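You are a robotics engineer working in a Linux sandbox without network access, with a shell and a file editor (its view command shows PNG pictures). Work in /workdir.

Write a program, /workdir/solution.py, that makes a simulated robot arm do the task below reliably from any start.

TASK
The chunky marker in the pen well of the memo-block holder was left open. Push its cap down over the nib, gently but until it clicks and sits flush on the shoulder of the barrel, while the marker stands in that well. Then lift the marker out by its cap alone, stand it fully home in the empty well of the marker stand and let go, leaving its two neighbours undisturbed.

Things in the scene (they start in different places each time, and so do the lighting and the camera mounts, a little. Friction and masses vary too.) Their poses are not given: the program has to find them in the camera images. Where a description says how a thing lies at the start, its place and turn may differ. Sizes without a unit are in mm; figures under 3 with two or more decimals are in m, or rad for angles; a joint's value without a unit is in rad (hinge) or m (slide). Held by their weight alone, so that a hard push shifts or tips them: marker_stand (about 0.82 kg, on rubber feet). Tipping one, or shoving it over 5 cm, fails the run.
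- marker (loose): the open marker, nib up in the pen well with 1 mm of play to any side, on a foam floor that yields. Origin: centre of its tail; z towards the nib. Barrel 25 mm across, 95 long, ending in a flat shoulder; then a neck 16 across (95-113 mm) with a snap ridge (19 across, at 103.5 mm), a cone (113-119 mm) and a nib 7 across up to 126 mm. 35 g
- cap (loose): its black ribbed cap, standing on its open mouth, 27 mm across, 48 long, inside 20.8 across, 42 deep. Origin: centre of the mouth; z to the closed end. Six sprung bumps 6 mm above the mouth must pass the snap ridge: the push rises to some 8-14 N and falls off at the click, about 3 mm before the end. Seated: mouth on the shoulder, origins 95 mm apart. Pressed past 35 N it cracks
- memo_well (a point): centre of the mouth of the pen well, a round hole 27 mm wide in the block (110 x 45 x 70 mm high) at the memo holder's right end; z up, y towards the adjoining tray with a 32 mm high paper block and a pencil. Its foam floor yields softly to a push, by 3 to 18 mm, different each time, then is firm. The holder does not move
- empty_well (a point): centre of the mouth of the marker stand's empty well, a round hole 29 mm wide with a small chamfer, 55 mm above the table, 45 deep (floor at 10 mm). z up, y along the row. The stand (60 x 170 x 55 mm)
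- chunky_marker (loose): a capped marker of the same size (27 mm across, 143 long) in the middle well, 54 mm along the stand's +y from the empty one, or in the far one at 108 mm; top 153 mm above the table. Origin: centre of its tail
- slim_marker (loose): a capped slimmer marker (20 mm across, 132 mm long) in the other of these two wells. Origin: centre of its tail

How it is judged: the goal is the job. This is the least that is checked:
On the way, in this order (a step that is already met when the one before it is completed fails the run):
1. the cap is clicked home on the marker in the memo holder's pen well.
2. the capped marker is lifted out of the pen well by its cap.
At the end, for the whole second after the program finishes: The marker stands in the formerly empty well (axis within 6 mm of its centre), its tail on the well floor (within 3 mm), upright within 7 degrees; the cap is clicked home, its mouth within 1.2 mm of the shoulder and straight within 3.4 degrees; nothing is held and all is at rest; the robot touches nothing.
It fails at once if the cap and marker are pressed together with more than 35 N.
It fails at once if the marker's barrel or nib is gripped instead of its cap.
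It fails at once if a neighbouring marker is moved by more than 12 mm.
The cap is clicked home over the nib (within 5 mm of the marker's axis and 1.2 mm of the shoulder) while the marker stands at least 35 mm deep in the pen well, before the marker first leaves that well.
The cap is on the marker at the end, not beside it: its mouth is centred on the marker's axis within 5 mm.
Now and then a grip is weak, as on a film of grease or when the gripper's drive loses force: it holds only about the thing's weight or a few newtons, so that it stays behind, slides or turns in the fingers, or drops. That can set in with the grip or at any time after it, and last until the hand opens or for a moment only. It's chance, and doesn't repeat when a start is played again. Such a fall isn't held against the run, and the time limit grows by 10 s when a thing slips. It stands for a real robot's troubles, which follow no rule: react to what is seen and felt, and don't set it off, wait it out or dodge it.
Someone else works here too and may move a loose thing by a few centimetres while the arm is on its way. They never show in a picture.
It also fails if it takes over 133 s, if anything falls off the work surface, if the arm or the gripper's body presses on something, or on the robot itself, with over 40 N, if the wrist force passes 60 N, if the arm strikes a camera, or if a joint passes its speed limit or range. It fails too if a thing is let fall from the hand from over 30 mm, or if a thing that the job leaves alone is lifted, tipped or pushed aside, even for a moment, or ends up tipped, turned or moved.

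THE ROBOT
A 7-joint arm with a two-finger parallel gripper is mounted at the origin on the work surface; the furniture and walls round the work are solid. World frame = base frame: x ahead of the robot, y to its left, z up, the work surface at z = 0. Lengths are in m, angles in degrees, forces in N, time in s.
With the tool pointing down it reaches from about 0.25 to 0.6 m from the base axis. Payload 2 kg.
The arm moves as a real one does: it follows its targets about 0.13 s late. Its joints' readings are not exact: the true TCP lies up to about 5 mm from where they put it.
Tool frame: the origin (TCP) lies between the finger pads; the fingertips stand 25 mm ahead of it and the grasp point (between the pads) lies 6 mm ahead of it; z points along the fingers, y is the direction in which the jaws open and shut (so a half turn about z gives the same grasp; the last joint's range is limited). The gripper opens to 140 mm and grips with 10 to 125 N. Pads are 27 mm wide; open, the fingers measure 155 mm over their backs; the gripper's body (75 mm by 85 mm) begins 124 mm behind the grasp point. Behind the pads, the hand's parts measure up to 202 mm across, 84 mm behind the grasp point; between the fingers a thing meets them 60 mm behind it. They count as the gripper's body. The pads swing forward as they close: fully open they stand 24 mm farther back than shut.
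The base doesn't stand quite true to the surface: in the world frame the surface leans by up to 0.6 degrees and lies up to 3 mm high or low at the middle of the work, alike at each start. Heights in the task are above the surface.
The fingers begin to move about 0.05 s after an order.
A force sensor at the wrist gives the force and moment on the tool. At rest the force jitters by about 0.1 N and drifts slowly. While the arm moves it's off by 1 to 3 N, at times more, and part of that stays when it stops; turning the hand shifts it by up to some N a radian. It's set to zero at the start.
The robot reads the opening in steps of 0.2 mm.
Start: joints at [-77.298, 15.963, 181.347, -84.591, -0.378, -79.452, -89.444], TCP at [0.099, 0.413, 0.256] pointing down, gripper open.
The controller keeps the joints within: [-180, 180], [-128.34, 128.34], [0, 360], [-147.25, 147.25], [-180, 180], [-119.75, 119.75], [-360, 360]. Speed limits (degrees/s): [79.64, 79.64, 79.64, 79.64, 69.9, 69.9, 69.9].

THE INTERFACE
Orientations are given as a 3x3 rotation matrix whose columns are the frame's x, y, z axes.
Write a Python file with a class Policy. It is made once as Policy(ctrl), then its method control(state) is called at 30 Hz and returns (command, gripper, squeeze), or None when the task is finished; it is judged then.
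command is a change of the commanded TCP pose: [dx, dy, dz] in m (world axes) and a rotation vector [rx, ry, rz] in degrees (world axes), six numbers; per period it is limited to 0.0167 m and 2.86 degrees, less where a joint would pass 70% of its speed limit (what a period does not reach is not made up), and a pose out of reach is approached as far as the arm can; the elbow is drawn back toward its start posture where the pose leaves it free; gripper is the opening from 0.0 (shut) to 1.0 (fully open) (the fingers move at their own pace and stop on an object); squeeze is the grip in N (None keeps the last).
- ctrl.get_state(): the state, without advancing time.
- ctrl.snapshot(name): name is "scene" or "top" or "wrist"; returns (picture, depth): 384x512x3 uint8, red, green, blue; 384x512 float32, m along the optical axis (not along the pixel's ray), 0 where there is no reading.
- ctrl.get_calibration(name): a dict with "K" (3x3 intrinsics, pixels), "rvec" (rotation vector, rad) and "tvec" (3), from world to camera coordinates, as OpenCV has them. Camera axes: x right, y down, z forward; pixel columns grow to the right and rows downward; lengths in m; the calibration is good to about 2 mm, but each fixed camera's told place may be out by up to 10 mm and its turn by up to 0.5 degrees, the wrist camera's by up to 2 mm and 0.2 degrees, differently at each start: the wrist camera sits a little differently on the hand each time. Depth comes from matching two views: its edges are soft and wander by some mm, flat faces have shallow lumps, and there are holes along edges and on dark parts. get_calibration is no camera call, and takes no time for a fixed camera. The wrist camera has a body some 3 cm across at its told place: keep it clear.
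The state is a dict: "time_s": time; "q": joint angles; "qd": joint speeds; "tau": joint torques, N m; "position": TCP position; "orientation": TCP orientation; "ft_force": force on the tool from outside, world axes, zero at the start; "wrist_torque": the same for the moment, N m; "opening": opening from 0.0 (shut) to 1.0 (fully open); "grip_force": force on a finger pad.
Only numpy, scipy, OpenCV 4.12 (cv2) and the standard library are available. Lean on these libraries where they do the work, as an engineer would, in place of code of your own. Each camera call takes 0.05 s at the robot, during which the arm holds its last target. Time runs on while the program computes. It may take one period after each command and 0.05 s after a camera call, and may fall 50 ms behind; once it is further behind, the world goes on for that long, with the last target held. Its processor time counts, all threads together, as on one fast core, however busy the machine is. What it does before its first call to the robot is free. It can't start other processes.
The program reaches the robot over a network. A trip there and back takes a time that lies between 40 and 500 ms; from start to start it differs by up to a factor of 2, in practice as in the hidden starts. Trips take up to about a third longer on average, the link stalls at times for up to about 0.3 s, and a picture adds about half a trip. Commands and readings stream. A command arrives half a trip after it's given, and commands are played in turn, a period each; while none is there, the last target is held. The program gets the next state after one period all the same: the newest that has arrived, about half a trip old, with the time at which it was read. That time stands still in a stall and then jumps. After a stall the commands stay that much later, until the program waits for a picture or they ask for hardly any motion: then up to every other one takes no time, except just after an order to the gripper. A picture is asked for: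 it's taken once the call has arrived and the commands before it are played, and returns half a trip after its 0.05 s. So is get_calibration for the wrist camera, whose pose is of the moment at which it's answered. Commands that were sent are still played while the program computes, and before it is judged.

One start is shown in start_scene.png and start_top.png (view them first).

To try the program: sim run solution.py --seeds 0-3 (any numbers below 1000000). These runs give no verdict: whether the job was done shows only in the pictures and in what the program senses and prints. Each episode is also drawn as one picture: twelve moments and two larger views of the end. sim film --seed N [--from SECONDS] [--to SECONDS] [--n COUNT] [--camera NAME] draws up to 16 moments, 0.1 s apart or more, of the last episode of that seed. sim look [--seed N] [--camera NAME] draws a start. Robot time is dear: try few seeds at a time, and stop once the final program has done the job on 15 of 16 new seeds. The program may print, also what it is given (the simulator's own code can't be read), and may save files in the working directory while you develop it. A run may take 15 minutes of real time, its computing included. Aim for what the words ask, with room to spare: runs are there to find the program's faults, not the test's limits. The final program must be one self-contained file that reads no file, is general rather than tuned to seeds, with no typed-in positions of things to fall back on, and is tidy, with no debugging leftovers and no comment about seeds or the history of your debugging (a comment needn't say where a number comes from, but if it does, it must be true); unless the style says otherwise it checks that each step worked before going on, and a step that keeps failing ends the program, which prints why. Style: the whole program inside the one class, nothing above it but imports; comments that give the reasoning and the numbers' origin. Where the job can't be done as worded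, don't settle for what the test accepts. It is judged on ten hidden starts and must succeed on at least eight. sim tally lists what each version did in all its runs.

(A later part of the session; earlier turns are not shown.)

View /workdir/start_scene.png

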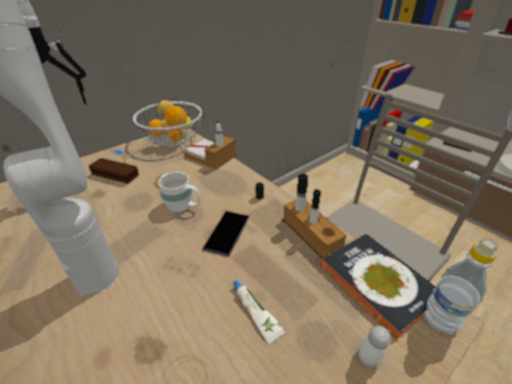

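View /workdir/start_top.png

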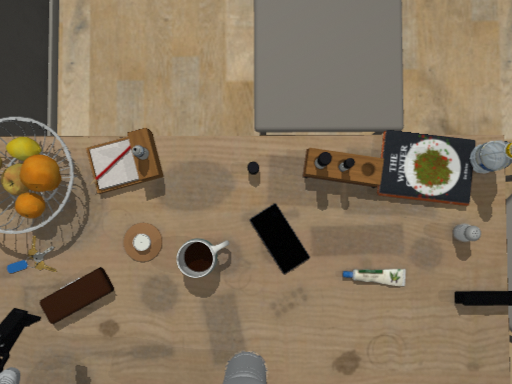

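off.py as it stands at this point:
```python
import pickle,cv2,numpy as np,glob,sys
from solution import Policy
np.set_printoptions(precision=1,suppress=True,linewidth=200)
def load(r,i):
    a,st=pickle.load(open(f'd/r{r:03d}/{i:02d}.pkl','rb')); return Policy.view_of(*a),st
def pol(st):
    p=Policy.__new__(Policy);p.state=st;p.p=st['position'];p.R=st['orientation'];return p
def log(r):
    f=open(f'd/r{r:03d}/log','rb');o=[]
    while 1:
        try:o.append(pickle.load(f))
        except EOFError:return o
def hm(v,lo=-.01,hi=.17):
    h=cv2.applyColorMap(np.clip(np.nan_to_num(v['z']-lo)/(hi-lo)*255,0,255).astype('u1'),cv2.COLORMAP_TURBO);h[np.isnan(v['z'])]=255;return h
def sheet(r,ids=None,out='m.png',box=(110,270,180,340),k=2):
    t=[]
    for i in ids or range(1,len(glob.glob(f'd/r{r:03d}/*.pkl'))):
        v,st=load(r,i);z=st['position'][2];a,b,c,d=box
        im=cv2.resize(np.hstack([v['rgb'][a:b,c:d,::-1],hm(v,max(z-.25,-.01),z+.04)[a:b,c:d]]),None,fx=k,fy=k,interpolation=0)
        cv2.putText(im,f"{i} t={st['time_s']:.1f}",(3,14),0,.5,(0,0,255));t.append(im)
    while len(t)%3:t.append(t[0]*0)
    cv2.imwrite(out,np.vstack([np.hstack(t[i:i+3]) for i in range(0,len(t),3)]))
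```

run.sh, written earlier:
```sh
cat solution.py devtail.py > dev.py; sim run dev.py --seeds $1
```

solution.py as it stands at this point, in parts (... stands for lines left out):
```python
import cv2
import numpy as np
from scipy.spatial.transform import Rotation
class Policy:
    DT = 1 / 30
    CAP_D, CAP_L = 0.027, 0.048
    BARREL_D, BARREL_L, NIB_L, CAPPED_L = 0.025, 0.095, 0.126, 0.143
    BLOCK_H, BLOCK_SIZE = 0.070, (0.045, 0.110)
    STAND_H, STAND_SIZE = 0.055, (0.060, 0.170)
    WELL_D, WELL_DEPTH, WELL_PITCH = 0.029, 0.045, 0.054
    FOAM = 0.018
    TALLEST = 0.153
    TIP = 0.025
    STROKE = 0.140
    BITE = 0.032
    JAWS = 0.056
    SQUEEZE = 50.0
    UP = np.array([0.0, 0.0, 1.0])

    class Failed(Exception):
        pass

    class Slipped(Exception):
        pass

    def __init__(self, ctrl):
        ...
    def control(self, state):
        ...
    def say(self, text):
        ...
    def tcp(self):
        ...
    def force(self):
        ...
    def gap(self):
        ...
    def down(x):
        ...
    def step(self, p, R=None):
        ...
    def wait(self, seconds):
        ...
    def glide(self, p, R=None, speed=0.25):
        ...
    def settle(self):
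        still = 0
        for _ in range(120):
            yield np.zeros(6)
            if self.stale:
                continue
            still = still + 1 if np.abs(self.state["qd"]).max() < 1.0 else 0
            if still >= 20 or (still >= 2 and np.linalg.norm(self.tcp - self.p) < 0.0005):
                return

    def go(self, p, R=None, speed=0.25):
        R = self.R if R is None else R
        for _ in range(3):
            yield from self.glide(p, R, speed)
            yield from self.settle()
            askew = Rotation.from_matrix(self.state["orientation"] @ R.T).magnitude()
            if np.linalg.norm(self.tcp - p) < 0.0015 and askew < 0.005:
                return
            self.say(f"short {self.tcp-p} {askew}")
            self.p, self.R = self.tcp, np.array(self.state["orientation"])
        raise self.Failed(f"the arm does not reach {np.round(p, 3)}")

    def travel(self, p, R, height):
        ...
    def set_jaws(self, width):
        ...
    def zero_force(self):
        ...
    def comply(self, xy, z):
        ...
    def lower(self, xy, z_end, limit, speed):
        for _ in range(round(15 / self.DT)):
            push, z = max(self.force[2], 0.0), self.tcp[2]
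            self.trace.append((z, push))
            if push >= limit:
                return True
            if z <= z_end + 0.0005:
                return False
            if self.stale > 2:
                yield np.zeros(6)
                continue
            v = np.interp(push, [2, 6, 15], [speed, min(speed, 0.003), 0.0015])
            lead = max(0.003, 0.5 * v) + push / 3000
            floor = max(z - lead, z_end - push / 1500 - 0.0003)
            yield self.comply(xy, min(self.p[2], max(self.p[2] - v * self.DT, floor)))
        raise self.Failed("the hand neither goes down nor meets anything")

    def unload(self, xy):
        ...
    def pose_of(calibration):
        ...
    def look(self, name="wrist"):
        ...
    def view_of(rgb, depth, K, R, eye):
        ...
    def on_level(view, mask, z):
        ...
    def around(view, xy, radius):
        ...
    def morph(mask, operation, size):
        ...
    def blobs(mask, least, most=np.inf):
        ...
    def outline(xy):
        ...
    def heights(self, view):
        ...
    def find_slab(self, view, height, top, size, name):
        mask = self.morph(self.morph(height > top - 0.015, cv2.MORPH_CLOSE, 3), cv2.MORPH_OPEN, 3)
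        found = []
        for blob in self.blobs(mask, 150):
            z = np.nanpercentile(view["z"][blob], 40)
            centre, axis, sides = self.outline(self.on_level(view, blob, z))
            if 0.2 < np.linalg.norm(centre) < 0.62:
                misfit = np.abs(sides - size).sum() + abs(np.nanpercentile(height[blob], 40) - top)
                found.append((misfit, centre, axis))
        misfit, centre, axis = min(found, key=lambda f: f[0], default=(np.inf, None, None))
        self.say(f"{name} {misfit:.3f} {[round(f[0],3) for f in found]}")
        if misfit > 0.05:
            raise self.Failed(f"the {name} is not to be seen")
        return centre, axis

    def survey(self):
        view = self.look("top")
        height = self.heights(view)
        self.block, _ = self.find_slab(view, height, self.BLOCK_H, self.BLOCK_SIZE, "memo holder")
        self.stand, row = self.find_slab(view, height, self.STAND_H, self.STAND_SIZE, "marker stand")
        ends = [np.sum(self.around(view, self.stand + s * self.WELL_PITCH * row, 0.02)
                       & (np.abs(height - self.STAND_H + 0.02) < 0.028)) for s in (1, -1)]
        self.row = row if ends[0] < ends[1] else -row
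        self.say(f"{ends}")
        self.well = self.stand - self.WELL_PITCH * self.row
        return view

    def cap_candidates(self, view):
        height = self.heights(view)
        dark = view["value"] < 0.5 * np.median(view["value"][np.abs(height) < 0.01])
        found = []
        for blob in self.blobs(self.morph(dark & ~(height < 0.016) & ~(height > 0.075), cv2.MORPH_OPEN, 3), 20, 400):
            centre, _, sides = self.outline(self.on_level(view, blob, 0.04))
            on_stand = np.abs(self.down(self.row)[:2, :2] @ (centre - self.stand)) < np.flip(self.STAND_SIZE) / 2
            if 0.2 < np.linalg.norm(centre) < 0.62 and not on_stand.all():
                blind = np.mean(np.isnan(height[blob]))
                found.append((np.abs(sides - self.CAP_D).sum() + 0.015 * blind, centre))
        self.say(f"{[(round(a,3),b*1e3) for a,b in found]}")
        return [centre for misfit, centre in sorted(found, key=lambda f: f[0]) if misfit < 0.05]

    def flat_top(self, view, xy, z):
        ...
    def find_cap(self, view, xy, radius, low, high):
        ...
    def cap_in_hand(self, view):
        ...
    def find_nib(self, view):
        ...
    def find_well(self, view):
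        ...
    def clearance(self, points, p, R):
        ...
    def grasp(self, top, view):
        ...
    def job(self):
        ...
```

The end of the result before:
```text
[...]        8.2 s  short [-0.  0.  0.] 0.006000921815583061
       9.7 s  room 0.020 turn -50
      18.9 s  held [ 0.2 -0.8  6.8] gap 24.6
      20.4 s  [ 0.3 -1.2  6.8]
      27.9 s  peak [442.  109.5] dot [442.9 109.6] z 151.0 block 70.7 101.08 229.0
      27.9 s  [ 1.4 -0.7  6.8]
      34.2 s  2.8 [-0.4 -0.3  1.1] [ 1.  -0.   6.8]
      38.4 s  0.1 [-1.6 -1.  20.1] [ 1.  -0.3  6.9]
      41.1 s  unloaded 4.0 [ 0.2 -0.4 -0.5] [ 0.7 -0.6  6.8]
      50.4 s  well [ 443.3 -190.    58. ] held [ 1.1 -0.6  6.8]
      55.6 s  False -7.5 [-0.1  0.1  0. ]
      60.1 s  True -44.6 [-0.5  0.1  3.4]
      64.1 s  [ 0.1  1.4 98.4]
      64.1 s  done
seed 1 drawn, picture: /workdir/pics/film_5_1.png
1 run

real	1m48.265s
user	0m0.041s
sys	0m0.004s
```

```bash
cd /workdir; cat >> off.py <<'E'
def trace(r,t0,t1,k=3):
    for st,p,tare in log(r)[::k]:
        if t0<st['time_s']<t1: print(f"{st['time_s']:.2f}",st['position']*1e3,(p-st['position'])*1e3,st['ft_force']-tare,round(st['opening']*140,1),round(st['grip_force']))
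E
python3 -c "
from off import *
sheet(1);trace(1,30,43.5)"
```

View /workdir/m.png

View /workdir/pics/film_5_1.png

```text
30.07 [441.5 110.3 194. ] [ 0.1  0.  -6.7] [ 0.  -0.2  0.2] 24.6 50
30.18 [441.5 110.3 192.4] [ 0.1  0.  -6.6] [-0.3  0.  -0.1] 24.6 50
30.26 [441.5 110.3 191.3] [ 0.1  0.  -7. ] [-0.1 -0.1 -0.1] 24.6 50
30.38 [441.5 110.3 189.9] [ 0.1  0.  -7.1] [-0.   0.   0.2] 24.6 50
30.48 [441.5 110.3 188.6] [ 0.1  0.  -7.1] [ 0.1  0.  -0. ] 24.6 50
30.58 [441.5 110.3 187.4] [ 0.1  0.  -7.1] [ 0.1 -0.1  0.2] 24.6 50
30.68 [441.5 110.3 186.1] [ 0.1  0.  -7.2] [ 0.  -0.   0.1] 24.6 50
30.77 [441.5 110.3 184.6] [ 0.1  0.  -6.9] [-0.4 -0.1  0. ] 24.6 50
30.88 [441.5 110.3 183. ] [ 0.1  0.  -6.8] [-0.1 -0.1  0.2] 24.6 50
30.98 [441.5 110.3 181.8] [ 0.1  0.  -7.1] [ 0.1 -0.2 -0.1] 24.6 50
31.05 [441.6 110.3 180.9] [ 0.1  0.  -7.2] [-0.1 -0.1 -0. ] 24.6 50
31.18 [441.6 110.3 179.1] [ 0.1  0.  -6.7] [-0.  -0.1  0. ] 24.6 50
31.27 [441.6 110.3 178.1] [ 0.1  0.  -7.1] [ 0.  -0.1  0.2] 24.6 50
31.37 [441.6 110.3 176.7] [ 0.1  0.  -6. ] [-0.1 -0.1  0.5] 24.6 50
31.48 [441.7 110.3 175.5] [-0.1  0.  -5.5] [ 0.  -0.1  1. ] 24.6 50
31.57 [441.8 110.3 174.3] [-0.2 -0.  -4.4] [-0.1 -0.3  0.8] 24.6 50
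31.67 [441.8 110.3 173.3] [-0.2  0.  -3.3] [-0.1 -0.3  0.8] 24.6 50
31.77 [441.7 110.3 171.8] [-0.2  0.  -1.9] [-0.1 -0.3  0.8] 24.6 50
31.87 [441.7 110.3 171. ] [-0.2  0.  -1.5] [-0.2 -0.1  1. ] 24.6 50
31.98 [441.7 110.3 170.3] [-0.2  0.  -1.5] [-0.1 -0.   0.8] 24.6 50
32.05 [441.7 110.3 170.2] [-0.2  0.  -2.1] [-0.1 -0.2  0.8] 24.6 50
32.19 [441.7 110.3 170.1] [-0.2  0.  -2.7] [-0.1 -0.2  0.8] 24.6 50
32.27 [441.7 110.3 170.1] [-0.2  0.  -3.4] [-0.2 -0.1  0.8] 24.6 50
32.37 [441.7 110.3 169.9] [-0.2  0.  -3.7] [-0.1 -0.1  0.8] 24.6 50
32.49 [441.7 110.3 169.2] [-0.2  0.  -3.4] [-0.2 -0.   1. ] 24.6 50
32.58 [441.7 110.3 168.7] [-0.3  0.  -3.6] [-0.1 -0.3  2. ] 24.6 50
32.69 [442.  110.3 168.3] [-0.5 -0.  -3.9] [-0.3 -0.4  3.4] 24.6 50
32.77 [442.2 110.4 168. ] [-0.8 -0.1 -4.1] [-0.4 -0.2  4.3] 24.6 50
32.88 [442.4 110.4 167.8] [-1.1 -0.1 -4.3] [-0.3 -0.2  5.1] 24.6 50
32.98 [442.6 110.5 167.5] [-1.4 -0.2 -4.3] [-0.4 -0.3  5.9] 24.6 50
33.06 [442.7 110.5 167.2] [-1.6 -0.2 -4.3] [-0.4 -0.5  6.4] 24.6 50
33.18 [442.8 110.5 166.8] [-1.9 -0.3 -4.2] [-0.2 -0.6  7.1] 24.6 50
33.28 [442.9 110.5 166.4] [-2.  -0.3 -4.1] [-0.1 -0.4  6.8] 24.6 50
33.37 [442.9 110.5 166.2] [-2.2 -0.4 -4.2] [-0.6 -0.6  8.7] 24.6 50
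33.48 [443.  110.5 166.1] [-2.5 -0.4 -4.4] [-0.4 -0.6  7.7] 24.6 50
33.59 [442.1 110.4 164.6] [-1.7 -0.3 -3. ] [-0.4 -0.   0.3] 24.6 50
34.27 [441.4 109.9 163.2] [-1.   0.2 -1.9] [-0.4 -0.7  5.2] 24.6 50
34.36 [441.4 109.9 163.2] [-1.   0.2 -2.3] [-0.4 -0.8  5.2] 24.6 50
34.49 [441.4 109.9 163.2] [-1.   0.2 -2.7] [-0.4 -0.8  5.2] 24.6 50
34.59 [441.4 109.9 163.2] [-0.9  0.2 -3.1] [-0.3 -0.8  5.2] 24.6 50
34.69 [441.4 109.9 163.2] [-0.9  0.3 -3.4] [-0.4 -0.8  5.5] 24.6 50
34.78 [441.5 109.9 163.1] [-1.   0.2 -3.6] [-0.5 -0.8  6.4] 24.6 50
34.88 [441.6 110.  163. ] [-1.2  0.2 -3.8] [-0.6 -0.9  7.3] 24.6 50
34.93 [441.6 110.  162.9] [-1.2  0.2 -4. ] [-0.7 -1.   7.7] 24.6 50
35.09 [441.8 110.1 162.7] [-1.5  0.1 -4.1] [-0.9 -0.9  9.1] 24.6 50
35.15 [441.9 110.1 162.7] [-1.6  0.1 -4.3] [-0.8 -1.   9.6] 24.6 51
35.29 [442.1 110.2 162.6] [-1.9 -0.  -4.4] [-1.1 -0.9 10.5] 24.6 51
35.37 [442.1 110.2 162.5] [-2.  -0.1 -4.6] [-1.2 -0.9 11.1] 24.6 51
35.47 [442.2 110.2 162.4] [-2.2 -0.1 -4.7] [-1.4 -1.  11.8] 24.6 51
35.60 [442.2 110.2 162.3] [-2.4 -0.1 -4.8] [-1.4 -1.1 12.5] 24.6 51
35.68 [442.2 110.2 162.3] [-2.5 -0.2 -5. ] [-1.6 -1.1 13. ] 24.6 51
35.79 [442.2 110.1 162.2] [-2.7 -0.2 -5.1] [-1.6 -1.2 13.5] 24.6 51
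35.88 [442.2 110.1 162.2] [-2.8 -0.2 -5.2] [-1.6 -1.1 13.9] 24.6 51
35.99 [442.2 110.1 162.1] [-2.9 -0.2 -5.3] [-1.6 -1.2 14.4] 24.6 51
36.04 [442.2 110.1 162.1] [-3.1 -0.3 -5.4] [-1.7 -1.1 14.4] 24.6 51
36.20 [442.1 110.1 162. ] [-3.2 -0.3 -5.5] [-1.7 -1.1 15. ] 24.6 51
36.29 [442.1 110.1 162. ] [-3.3 -0.3 -5.6] [-1.6 -1.  15.4] 24.6 51
36.39 [442.  110.1 161.9] [-3.3 -0.4 -5.7] [-1.6 -1.1 15.7] 24.6 51
36.48 [442.  110.1 161.9] [-3.4 -0.4 -5.8] [-1.6 -1.  15.9] 24.6 51
36.60 [441.9 110.1 161.8] [-3.5 -0.4 -5.9] [-1.6 -1.1 16.2] 24.6 51
36.68 [441.9 110.1 161.8] [-3.5 -0.5 -6. ] [-1.6 -1.  16.5] 24.6 51
36.79 [441.8 110.1 161.7] [-3.6 -0.5 -6.1] [-1.6 -1.1 16.7] 24.6 51
36.89 [441.7 110.1 161.7] [-3.6 -0.5 -6.3] [-1.6 -1.  17. ] 24.6 51
37.00 [441.7 110.1 161.7] [-3.7 -0.5 -6.4] [-1.6 -1.1 17.4] 24.6 51
37.09 [441.7 110.1 161.6] [-3.7 -0.6 -6.5] [-1.5 -1.1 17.7] 24.6 51
37.19 [441.6 110.1 161.6] [-3.8 -0.6 -6.6] [-1.5 -1.  18. ] 24.6 51
37.29 [441.6 110.1 161.5] [-3.8 -0.6 -6.7] [-1.5 -1.  18.3] 24.9 51
37.40 [441.5 110.  161.5] [-3.8 -0.6 -6.8] [-1.4 -1.  18.6] 24.9 51
37.49 [441.5 110.  161.5] [-3.9 -0.6 -6.9] [-1.5 -1.  19. ] 24.9 51
37.59 [441.5 110.  161.4] [-3.9 -0.6 -7. ] [-1.6 -0.9 19.4] 24.9 51
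37.68 [441.5 110.  161.4] [-4.  -0.6 -7.1] [-1.5 -1.  19.6] 24.9 51
37.75 [441.5 110.  161.3] [-4.  -0.6 -7.2] [-1.6 -1.  19.7] 24.9 51
38.45 [441.4 110.  161.1] [-4.1 -0.7 -6.5] [-1.7 -1.  21.3] 24.9 52
38.56 [441.4 110.  161.1] [-4.1 -0.7 -5.7] [-1.7 -0.9 21.2] 24.9 52
38.67 [441.4 110.  161.1] [-4.2 -0.7 -4.9] [-1.6 -1.  21.2] 24.9 52
38.78 [441.4 110.  161.1] [-4.3 -0.7 -4.1] [-1.6 -1.  21.2] 24.9 52
38.88 [441.3 110.  161.2] [-4.3 -0.7 -3.4] [-1.5 -1.1 20.2] 24.9 51
38.97 [441.1 109.9 161.3] [-4.1 -0.7 -2.8] [-1.4 -1.  18.8] 24.9 51
39.08 [440.8 109.8 161.6] [-3.8 -0.6 -2.2] [-1.1 -0.9 16.8] 24.6 51
39.17 [440.5 109.7 161.8] [-3.5 -0.4 -1.6] [-1.  -0.8 15.1] 24.6 51
39.27 [440.2 109.6 162. ] [-3.1 -0.3 -1. ] [-0.7 -0.8 13.3] 24.6 51
39.38 [439.9 109.4 162.3] [-2.6 -0.1 -0.5] [-0.2 -0.8 11.2] 24.6 51
39.48 [439.6 109.3 162.5] [-2.2  0.1  0.1] [ 0.  -0.7  9.3] 24.6 50
39.57 [439.5 109.3 162.7] [-1.8  0.3  0.6] [ 0.2 -0.7  7.7] 24.6 50
39.66 [439.3 109.2 163. ] [-1.4  0.4  1. ] [ 0.5 -0.7  6.2] 24.6 50
39.77 [439.  109.2 163.2] [-0.9  0.5  1.3] [ 0.5 -0.4  4.4] 24.6 50
39.85 [438.8 109.2 163.4] [-0.4  0.5  1.6] [ 0.5 -0.4  3.1] 24.6 50
39.98 [438.5 109.3 163.7] [0.2 0.6 1.6] [ 0.6 -0.6  1.3] 24.6 50
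40.08 [438.4 109.2 164. ] [0.3 0.7 1.5] [ 0.6 -0.6  0.1] 24.6 50
40.14 [438.4 109.3 164.1] [0.4 0.7 1.4] [ 0.5 -0.4 -0.2] 24.6 50
40.22 [438.4 109.3 164.3] [0.4 0.6 1.2] [ 0.5 -0.4 -0.2] 24.6 50
40.38 [438.6 109.4 164.8] [0.2 0.5 0.6] [ 0.3 -0.4 -0.2] 24.6 50
40.46 [438.7 109.5 165.1] [0.1 0.4 0.4] [ 0.3 -0.5 -0.4] 24.6 50
41.13 [438.9 109.6 165.3] [-0.1  0.3  0.4] [ 0.2 -0.4 -0.4] 24.6 50
41.27 [438.9 109.6 165.3] [-0.   0.3  1.7] [ 0.2 -0.4 -0.4] 24.6 50
41.37 [438.9 109.6 165.3] [0.1 0.3 3.9] [ 0.3 -0.5 -0.3] 24.6 50
41.46 [438.9 109.6 165.3] [0.2 0.4 7.2] [ 0.3 -0.4 -0.3] 24.6 50
41.54 [438.9 109.6 165.3] [ 0.4  0.4 11.2] [ 0.2 -0.4 -0.4] 24.6 50
41.66 [438.8 109.6 165.8] [ 0.6  0.4 15.6] [ 0.2 -0.3 -0.9] 24.6 50
41.76 [438.9 109.6 167.1] [ 0.8  0.4 19.6] [ 0.1 -0.5 -0.5] 24.6 50
41.86 [438.9 109.6 169.5] [ 1.   0.4 22.9] [-0.  -0.7 -0.6] 24.6 50
41.95 [439.  109.7 172.5] [ 1.1  0.4 25.8] [ 0.  -0.4 -0.4] 24.6 50
42.05 [439.2 109.7 176.6] [ 1.3  0.4 27.7] [ 0.1 -0.3 -0.5] 24.6 50
42.16 [439.3 109.8 181.8] [ 1.3  0.4 28.2] [-0.2 -0.6 -0.3] 24.6 50
42.26 [439.6 109.9 187.2] [ 1.3  0.4 28.2] [ 0.2 -0.2 -0.2] 24.6 50
42.35 [439.8 109.9 192.4] [ 1.3  0.3 27.7] [ 0.1 -0.2  0.2] 24.6 50
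42.42 [440.  110.  195.5] [ 1.2  0.3 28.7] [-0.2 -0.2 -0.6] 24.6 50
42.54 [440.2 110.  201.9] [ 1.2  0.3 25.5] [-0.   0.2 -0.2] 24.6 50
42.60 [440.3 110.  205.2] [ 1.2  0.3 24.5] [-0.1 -0.2 -0.2] 24.6 50
42.75 [440.7 110.2 213.5] [ 0.8  0.1 17.4] [-0.  -0.  -0.1] 24.6 50
42.86 [441.  110.2 218.9] [ 0.6  0.1 12.3] [-0.3 -0.2 -0.5] 24.6 50
42.96 [441.2 110.2 223.1] [0.4 0.1 8.1] [-0.  -0.3 -0.4] 24.6 50
43.04 [441.3 110.3 226. ] [0.3 0.  5.2] [ 0.  -0.3 -0.1] 24.6 50
43.16 [441.4 110.3 229. ] [0.1 0.  2.2] [-0.2 -0.2 -0.1] 24.6 50
43.26 [441.5 110.3 230.5] [0.1 0.  0.7] [-0.1 -0.1 -0.3] 24.6 50
43.36 [441.5 110.3 230.9] [0.1 0.  0.2] [-0.1 -0.1 -0.4] 24.6 50
```

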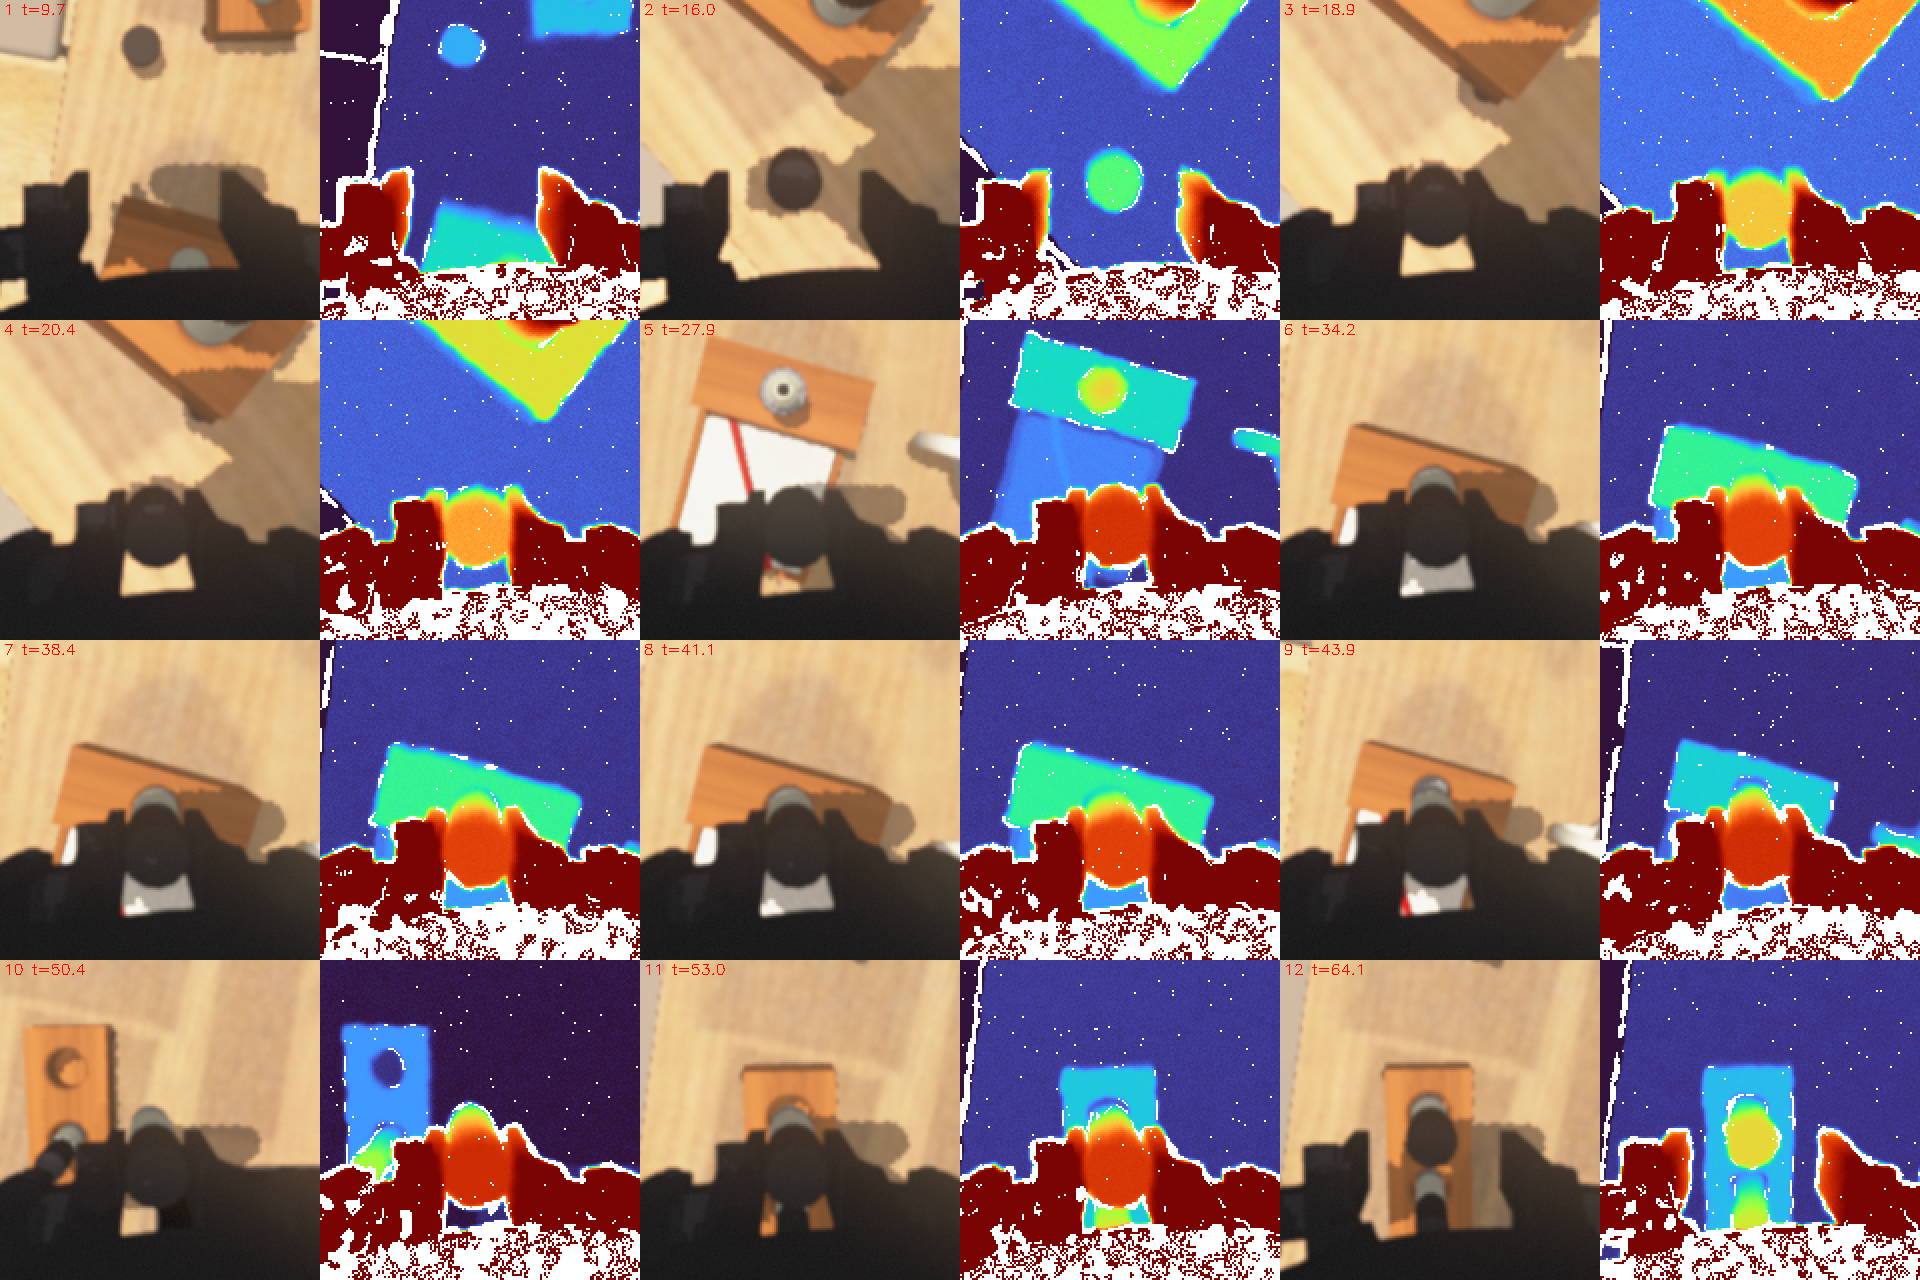

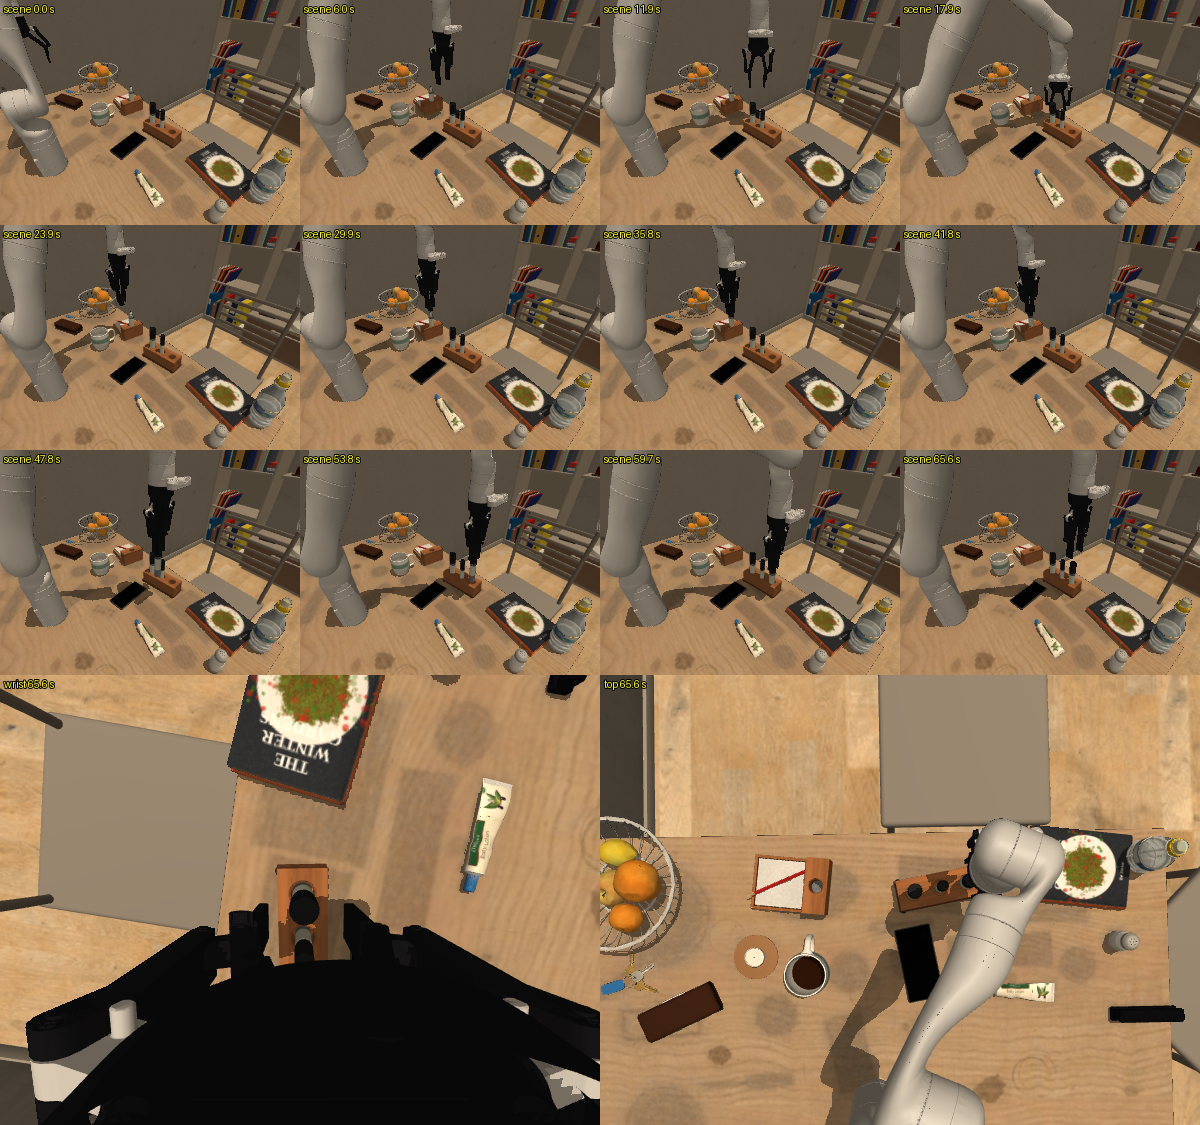

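```bash
cd /workdir; python3 - <<'E'
s=open('solution.py').read()
s=s.replace('''        self.say(f"{name} {misfit:.3f} {[round(f[0],3) for f in found]}")\n''','')
s=s.replace('''        self.say(f"{ends}")\n''','')
s=s.replace('''        self.say(f"{[(round(a,3),b*1e3) for a,b in found]}")\n''','')
s=s.replace('''        self.block, _ = self.find_slab(view, height, self.BLOCK_H, self.BLOCK_SIZE, "memo holder")
        self.stand, row = self.find_slab(view, height, self.STAND_H, self.STAND_SIZE, "marker stand")
''','''        self.stand, row = self.find_slab(view, height, self.STAND_H, self.STAND_SIZE, "marker stand")
        elsewhere = np.where(self.around(view, self.stand, 0.095), 0.0, height)
        self.block, _ = self.find_slab(view, elsewhere, self.BLOCK_H, self.BLOCK_SIZE, "memo holder")
''')
s=s.replace('''            if still >= 20 or (still >= 2 and np.linalg.norm(self.tcp - self.p) < 0.0005):
                return
''','''            if still >= 20 or (still >= 2 and self.arrived(0.0005)):
                return

    def arrived(self, within):
        askew = Rotation.from_matrix(self.state["orientation"] @ self.R.T).magnitude()
        return np.linalg.norm(self.tcp - self.p) < within and askew < within / 0.2
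''')
s=s.replace('''            askew = Rotation.from_matrix(self.state["orientation"] @ R.T).magnitude()
            if np.linalg.norm(self.tcp - p) < 0.0015 and askew < 0.005:
                return
            self.say(f"short {self.tcp-p} {askew}")
''','''            if self.arrived(0.0015):
                return
            self.say(f"short {(self.tcp-p)*1e3}")
''')
s=s.replace('''            if push >= limit:
                return True
''','''            if push >= limit() if callable(limit) else push >= limit:
                return True
''')
a=s.index("    def grasp")
s=s[:a]+'''    def find_tail(self, view, held):
        z = self.tcp[2] + held[2] - self.CAPPED_L
        mask = self.morph(view["z"] > z - 0.015, cv2.MORPH_CLOSE, 3)
        axes = self.state["orientation"][:2, :2]
        ab = (self.on_level(view, mask, z) - self.tcp[:2] - held[:2]) @ axes
        ab = ab[(np.abs(ab[:, 1]) < 0.02) & (ab[:, 0] > -0.045) & (ab[:, 0] < 0.004)]
        if len(ab) < 30:
            return None
        tip = np.percentile(ab[:, 0], 1)
        end = ab[ab[:, 0] < tip + 0.007]
        off = np.array([tip + self.BARREL_D / 2, end[:, 1].mean()])
        self.say(f"tail {off*1e3} {len(end)}")
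        return held[:2] + axes @ off

    def check_grip(self, view):
        held = self.cap_in_hand(view)
        if held is None:
            raise self.Slipped("the hand is empty")
        slid = held[2] - self.held[2]
        self.held = held
        if abs(slid) > 0.0015:
            self.say(f"the cap has slid {slid * 1000:.0f} mm in the fingers")
        return abs(slid) > 0.0015

    def let_go(self):
        yield from self.set_jaws(self.JAWS)
        self.p = self.tcp
        yield from self.glide(self.p + 0.06 * self.UP)

    def look_at(self, xy, z):
        yield from self.travel(np.r_[xy + 0.045 * self.row, z], self.down(self.row), self.TRAVEL)
        return self.look()

    def measure_marker(self):
        for _ in range(3):
            found = self.find_nib((yield from self.look_at(self.block, self.TRAVEL)))
            if found is not None:
                self.nib, self.block_top = found
                return
        raise self.Failed("no open marker is to be seen in the pen well")

    def locate_cap(self):
        for attempt in range(3):
            for xy in self.guesses:
                view = yield from self.look_at(xy, self.TRAVEL + (0.02 if self.clicked or self.on_marker else 0))
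                if self.on_marker:
                    top = self.find_cap(view, xy, 0.02, 0.125, 0.2)
                else:
                    top = self.find_cap(view, xy, 0.1, 0.036, 0.062)
                if top is not None:
                    self.guesses = [top[:2]]
                    return top, view
            yield from self.travel(self.park, self.down(self.row), self.TRAVEL)
            self.look("scene")
            self.guesses = self.cap_candidates(self.look("top"))[:2]
            break
        raise self.Failed("the cap is not to be found")

    def grasp(self, top, view):
        tcp = top + (self.TIP - self.BITE) * self.UP
        near = self.around(view, top, 0.13) & ~self.around(view, top, 0.024) & (view["z"] < self.p[2] - 0.035) & (view["z"] > 0.008)
        points = view["xyz"][self.morph(near, cv2.MORPH_OPEN, 3)][::3]
        turns = np.radians(sorted(range(-90, 91, 10), key=abs))
        poses = [Rotation.from_rotvec(a * self.UP).as_matrix() @ self.down(self.row) for a in turns]
        room = [min(self.clearance(points, tcp, R), 0.015) for R in poses]
        R = poses[int(np.argmax(room))]
        self.say(f"room {max(room):.3f} turn {np.degrees(turns[np.argmax(room)]):.0f}")
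        yield from self.glide([*top[:2], self.p[2]], R)
        yield from self.go(top + 0.04 * self.UP)
        seen = self.find_cap(self.look(), top[:2], 0.008, top[2] - 0.012, top[2] + 0.008)
        if seen is None:
            raise self.Slipped("the cap is no longer where it was")
        yield from self.go(seen + (self.TIP - self.BITE) * self.UP, speed=0.1)
        yield from self.set_jaws(0.0)
        self.held = self.cap_in_hand(self.look())
        if self.held is None:
            raise self.Slipped("the jaws have closed on nothing")
        self.say(f"held {self.held*1e3} gap {self.gap*1e3:.1f}")

    def bring_cap(self):
        start, top = self.p, self.p[2] + self.held[2]
        yield from self.go(start + 0.015 * self.UP)
        if self.check_grip(self.look()):
            yield from self.go(np.r_[start[:2], top - self.held[2] + 0.001])
            raise self.Slipped("the grip is too weak to lift the cap")
        above = self.nib[2] + self.CAP_L - self.held[2] + 0.03
        yield from self.travel(np.r_[self.nib[:2] - self.held[:2], above], self.down(self.row), above)
        self.guesses = [self.nib[:2]]
        self.check_grip(self.look())
        xy = self.nib[:2] - self.held[:2]
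        z_nib = self.nib[2] + self.CAP_L - self.held[2]
        yield from self.go(np.r_[xy, z_nib + 0.008])
        yield from self.zero_force()
        yield from self.lower(xy, z_nib - 0.014, 3, 0.015)
        self.on_marker = True

    def click_felt(self):
        z, push = np.array(self.trace).T
        peak = np.maximum.accumulate(push)
        return bool(np.any((peak > 5) & (peak - push > 2.5)))

    def press_cap(self):
        xy = self.nib[:2] - self.held[:2]
        self.trace = []
        for stage in range(7):
            firm = yield from self.lower(xy, self.tcp[2] - 0.009, lambda: 15 if self.click_felt() else 22, 0.007)
            slid = self.check_grip(self.look())
            shoulder = self.nib[2] - self.NIB_L + self.BARREL_L
            mouth = self.tcp[2] + self.held[2] - self.CAP_L
            self.say(f"{(mouth-shoulder)*1e3:.1f} {self.force} {self.click_felt()} {self.held*1e3}")
            if firm or slid:
                break
        yield from self.unload(xy)
        if slid:
            raise self.Slipped("the grip is too weak for the push")
        self.clicked = True

    def draw_marker(self):
        xy = self.nib[:2] - self.held[:2]
        top = self.p[2] + self.held[2]
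        for z in (top + 0.02, self.block_top + self.CAPPED_L + 0.012):
            yield from self.go(np.r_[xy, z - self.held[2]], speed=0.08)
            if self.check_grip(self.look()):
                yield from self.lower(xy, top - self.held[2], 3, 0.02)
                raise self.Slipped("the grip is too weak to lift the marker")

    def place_marker(self):
        R = self.down(self.row)
        side = R[:2, 1] * (1 if R[:2, 1] @ self.stand < 0 else -1)
        z = 0.11 + self.CAPPED_L - self.held[2]
        yield from self.glide(np.r_[self.p[:2], z])
        yield from self.glide(np.r_[self.stand + self.WELL_PITCH * self.row + 0.075 * side, z], R)
        yield from self.go(np.r_[self.well + 0.055 * side + 0.015 * self.row, z])
        view = self.look()
        self.guesses = [self.well]
        self.check_grip(view)
        well = self.find_well(view)
        self.find_tail(view, self.held)
        self.say(f"well {well*1e3} held {self.held*1e3}")
        xy = well[:2] - self.held[:2]
        z_mouth = well[2] + self.CAPPED_L - self.held[2]
        yield from self.glide(np.r_[xy, z])
        yield from self.go(np.r_[xy, z_mouth + 0.006])
        self.look()
        yield from self.zero_force()
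        r = yield from self.lower(xy, z_mouth - 0.008, 3, 0.007)
        self.say(f"{r} {(self.tcp[2]-z_mouth)*1e3:.1f} {self.force}")
        r = yield from self.lower(xy, z_mouth - 0.038, 3, 0.02)
        r = yield from self.lower(xy, z_mouth - 0.05, 3, 0.005)
        self.say(f"{r} {(self.tcp[2]-z_mouth)*1e3:.1f} {self.force}")
        yield from self.unload(xy)
        yield from self.let_go()
        yield from self.settle()
        self.say(f"{(self.find_cap(self.look(), well[:2], 0.02, well[2]+0.085, well[2]+0.12)-well)*1e3}")

    def job(self):
        calibration = self.ctrl.get_calibration("wrist")
        R, eye = self.pose_of(calibration)
        self.mount = calibration["K"], self.R.T @ R, self.R.T @ (eye - self.p)
        self.trace = []
        self.park = self.p
        self.clicked = self.on_marker = False
        self.guesses = self.cap_candidates(self.survey())[:2]
        self.jaws = self.JAWS
        yield from self.measure_marker()
        for attempt in range(6):
            try:
                top, view = yield from self.locate_cap()
                yield from self.grasp(top, view)
                if not self.on_marker:
                    yield from self.bring_cap()
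                else:
                    yield from self.zero_force()
                if not self.clicked:
                    yield from self.press_cap()
                yield from self.draw_marker()
                yield from self.place_marker()
                return
            except self.Slipped as why:
                self.say(f"{why}; trying again")
                yield from self.let_go()
        raise self.Failed("the grip keeps failing")
'''
s=s.replace("    SQUEEZE = 50.0\n","    SQUEEZE = 50.0\n    TRAVEL = 0.21\n")
open('solution.py','w').write(s)
E
time sh run.sh 2-7
```

```text
seed 2: ran (64.21 s, 0.07 s of it while the program computed)
  peaks (forces smoothed over 0.04 s; joint_speed as a share of its limit): {'wrist_N': 16.32, 'joint_speed': 0.56}; upsets: ['cap was moved 19 mm at 9.2 s']
  printed:
    d/r003
       7.2 s  peak [447.4 189.4] dot [446.7 189.4] z 149.4 block 70.1 51.3 232.0
      10.8 s  room 0.015 turn 0
      16.2 s  held [-0.8  0.4  6.8] gap 24.6
      29.2 s  7.8 [-0.  -0.1  1. ] False [-0.4 -0.2  6.8]
      33.7 s  -1.0 [-1.4 -0.6 13.2] True [-0.2 -0.2  6.8]
      35.4 s  -1.5 [-1.5 -0.6 16.4] True [-0.4 -0.2  6.8]
      49.2 s  tail [ 1.4 -0.6] 65
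      49.2 s  well [ 358.5 -258.9   57.8] held [-0.6 -0.1  6.8]
      54.4 s  False -7.7 [ 0.1 -0.3 -0.1]
      58.6 s  True -44.7 [-0.5  0.3  3.4]
      62.7 s  [-0.3  1.3 98.3]
      62.7 s  done
seed 3: ran (66.6 s, 0.07 s of it while the program computed)
  peaks (forces smoothed over 0.04 s; joint_speed as a share of its limit): {'wrist_N': 16.09, 'joint_speed': 0.7}; upsets: ['cap was moved 25 mm at 3.4 s']
  printed:
    d/r002
       6.2 s  short [-49.4  33.4   6.7]
       7.9 s  peak [471.3 160. ] dot [470.7 160.1] z 149.9 block 69.4 37.24 139.0
      10.0 s  room -0.001 turn -70
      19.6 s  held [-0.1  0.2  7.1] gap 24.9
      34.4 s  7.6 [-0.1  0.   0.7] False [-0.1 -0.4  7. ]
      38.1 s  -3.0 [-0.3 -0.8  8.5] True [-0.4  0.2  7.1]
      40.4 s  -3.9 [-1.2 -1.1 16.2] True [-0.2  0.   7.1]
      52.7 s  tail [2.5 1.1] 74
      52.7 s  well [ 484.8 -181.9   56.7] held [-0.1 -0.1  7. ]
      57.9 s  False -7.9 [ 0.2 -0.1 -0.1]
      61.5 s  True -43.7 [-0.4  0.2  3.3]
      65.1 s  [-0.1  1.6 98.8]
      65.1 s  done
seed 4: ran (72.74 s, 0.07 s of it while the program computed)
  peaks (forces smoothed over 0.04 s; joint_speed as a share of its limit): {'wrist_N': 17.28, 'joint_speed': 0.58}
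  printed:
    d/r004
       7.3 s  peak [480.2 200.9] dot [480.7 201.4] z 148.9 block 68.3 70.0 171.4
      12.1 s  room 0.015 turn 0
      18.5 s  held [ 0.2 -0.7  7. ] gap 25.1
      32.9 s  7.6 [-0.1 -0.3  0.8] False [-0.1 -1.1  6.9]
      37.3 s  -1.6 [-0.1 -0.9  7. ] True [-0.1 -1.   7. ]
      40.2 s  -2.0 [-1.9 -1.7 17.2] True [-0.3 -1.4  7. ]
      54.8 s  tail [ 3.2 -0.3] 82
      54.8 s  well [ 463.1 -247.1   56.4] held [ 0.1 -0.7  6.8]
      61.2 s  False -7.6 [-0.   0.2  0.1]
      66.0 s  True -44.4 [-0.7  0.6  3.5]
      71.2 s  [-1.2  0.7 98.5]
      71.2 s  done
seed 5: ran (57.51 s)
  peaks (forces smoothed over 0.04 s; joint_speed as a share of its limit): {'wrist_N': 16.41, 'joint_speed': 0.59}
  printed:
    d/r005
       7.8 s  peak [439.2 198.4] dot [439.6 198.8] z 148.9 block 69.6 58.75 234.5
      10.0 s  room 0.014 turn 0
      15.9 s  held [-1.  -2.4  6.8] gap 24.6
      26.9 s  7.7 [ 0.  -0.4  0.8] False [-1.3 -1.8  6.9]
      31.9 s  0.2 [-1.6 -1.3 16.5] True [-0.8 -2.1  6.9]
      46.7 s  tail [ 5.1 -0.8] 77
      46.7 s  well [ 332.4 -312.6   57.9] held [-1.3 -2.3  6.8]
      51.2 s  True 0.1 [-0.3  0.1  3.3]
      51.2 s  True 0.1 [-0.3  0.1  3.3]
    Traceback (most recent call last):
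      File "/workdir/dev.py", line 532, in control
        try: return super().control(st)
                    ~~~~~~~~~~~~~~~^^^^
      File "/workdir/dev.py", line 43, in control
        return next(self.script), self.jaws / self.STROKE, self.SQUEEZE
               ~~~~^^^^^^^^^^^^^
      File "/workdir/dev.py", line 512, in job
        yield from self.place_marker()
      File "/workdir/dev.py", line 489, in place_marker
        self.say(f"{(self.find_cap(self.look(), well[:2], 0.02, well[2]+0.085, well[2]+0.12)-well)*1e3}")
                     ~~~~~~~~~~~~~~~~~~~~~~~~~~~~~~~~~~~~~~~~~~~~~~~~~~~~~~~~~~~~~~~~~~~~~~~^~~~~
    TypeError: unsupported operand type(s) for -: 'NoneType' and 'float'
seed 6: ran (69.51 s, 0.12 s of it while the program computed)
  peaks (forces smoothed over 0.04 s; joint_speed as a share of its limit): {'wrist_N': 16.6, 'joint_speed': 0.7}
  printed:
    d/r006
       6.3 s  short [-12.3   6.7   1.6]
       8.0 s  peak [468.  184.2] dot [468.1 184.5] z 151.4 block 71.6 56.21 220.0
      11.7 s  room 0.012 turn 0
      17.9 s  held [-0.6 -0.5  6.8] gap 24.9
      30.6 s  7.4 [-0.1 -0.1  0.7] False [-0.3 -0.8  6.8]
      33.6 s  -2.5 [-0.1 -0.   3.7] False [-0.3 -0.8  6.8]
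      38.2 s  -8.8 [-1.3 -0.7 16.7] True [-0.5 -0.9  6.9]
      53.0 s  tail [2.9 0.9] 89
      53.0 s  well [ 493.5 -197.3   59.4] held [-0.6 -0.8  6.8]
      58.9 s  False -7.7 [-0.   0.3 -0.1]
      63.2 s  True -44.6 [-0.7  0.4  3.6]
      68.0 s  [-0.6  1.3 98.2]
      68.0 s  done
seed 7: ran (77.2 s, 0.12 s of it while the program computed)
  peaks (forces smoothed over 0.04 s; joint_speed as a share of its limit): {'wrist_N': 17.08, 'joint_speed': 0.7}
  printed:
    d/r007
       8.4 s  peak [428.4 205.7] dot [428.4 206.2] z 149.1 block 69.7 43.21 207.0
      11.1 s  room 0.014 turn 40
      19.5 s  held [0.6 0.2 6.8] gap 24.6
      26.9 s  short [ 0.8 -1.5 -0.1]
      36.4 s  7.5 [ 0.  -0.1  0.6] False [ 0.7 -3.5  6.9]
      40.5 s  -3.4 [ 0.1 -0.5  5.9] True [ 4.8 -1.7  6.9]
      43.8 s  -4.6 [-1.6 -1.9 17. ] True [-0.4 -1.4  7. ]
      59.3 s  tail [ 1.9 -0.3] 58
      59.3 s  well [ 316.7 -285.7   57.6] held [ 0.1 -0.8  6.9]
      66.0 s  False -7.7 [-0.3 -0.1 -0. ]
      70.8 s  True -44.1 [-0.4  0.4  3.2]
      75.7 s  [ 0.2  1.4 98.8]
      75.7 s  done
seed 2 drawn, picture: /workdir/pics/film_11_2.png
seed 3 drawn, picture: /workdir/pics/film_11_3.png
seed 4 drawn, picture: /workdir/pics/film_11_4.png
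seed 5 drawn, picture: /workdir/pics/film_11_5.png
seed 6 drawn, picture: /workdir/pics/film_11_6.png
seed 7 drawn, picture: /workdir/pics/film_11_7.png
6 run

real	4m13.490s
user	0m0.048s
sys	0m0.008s
```

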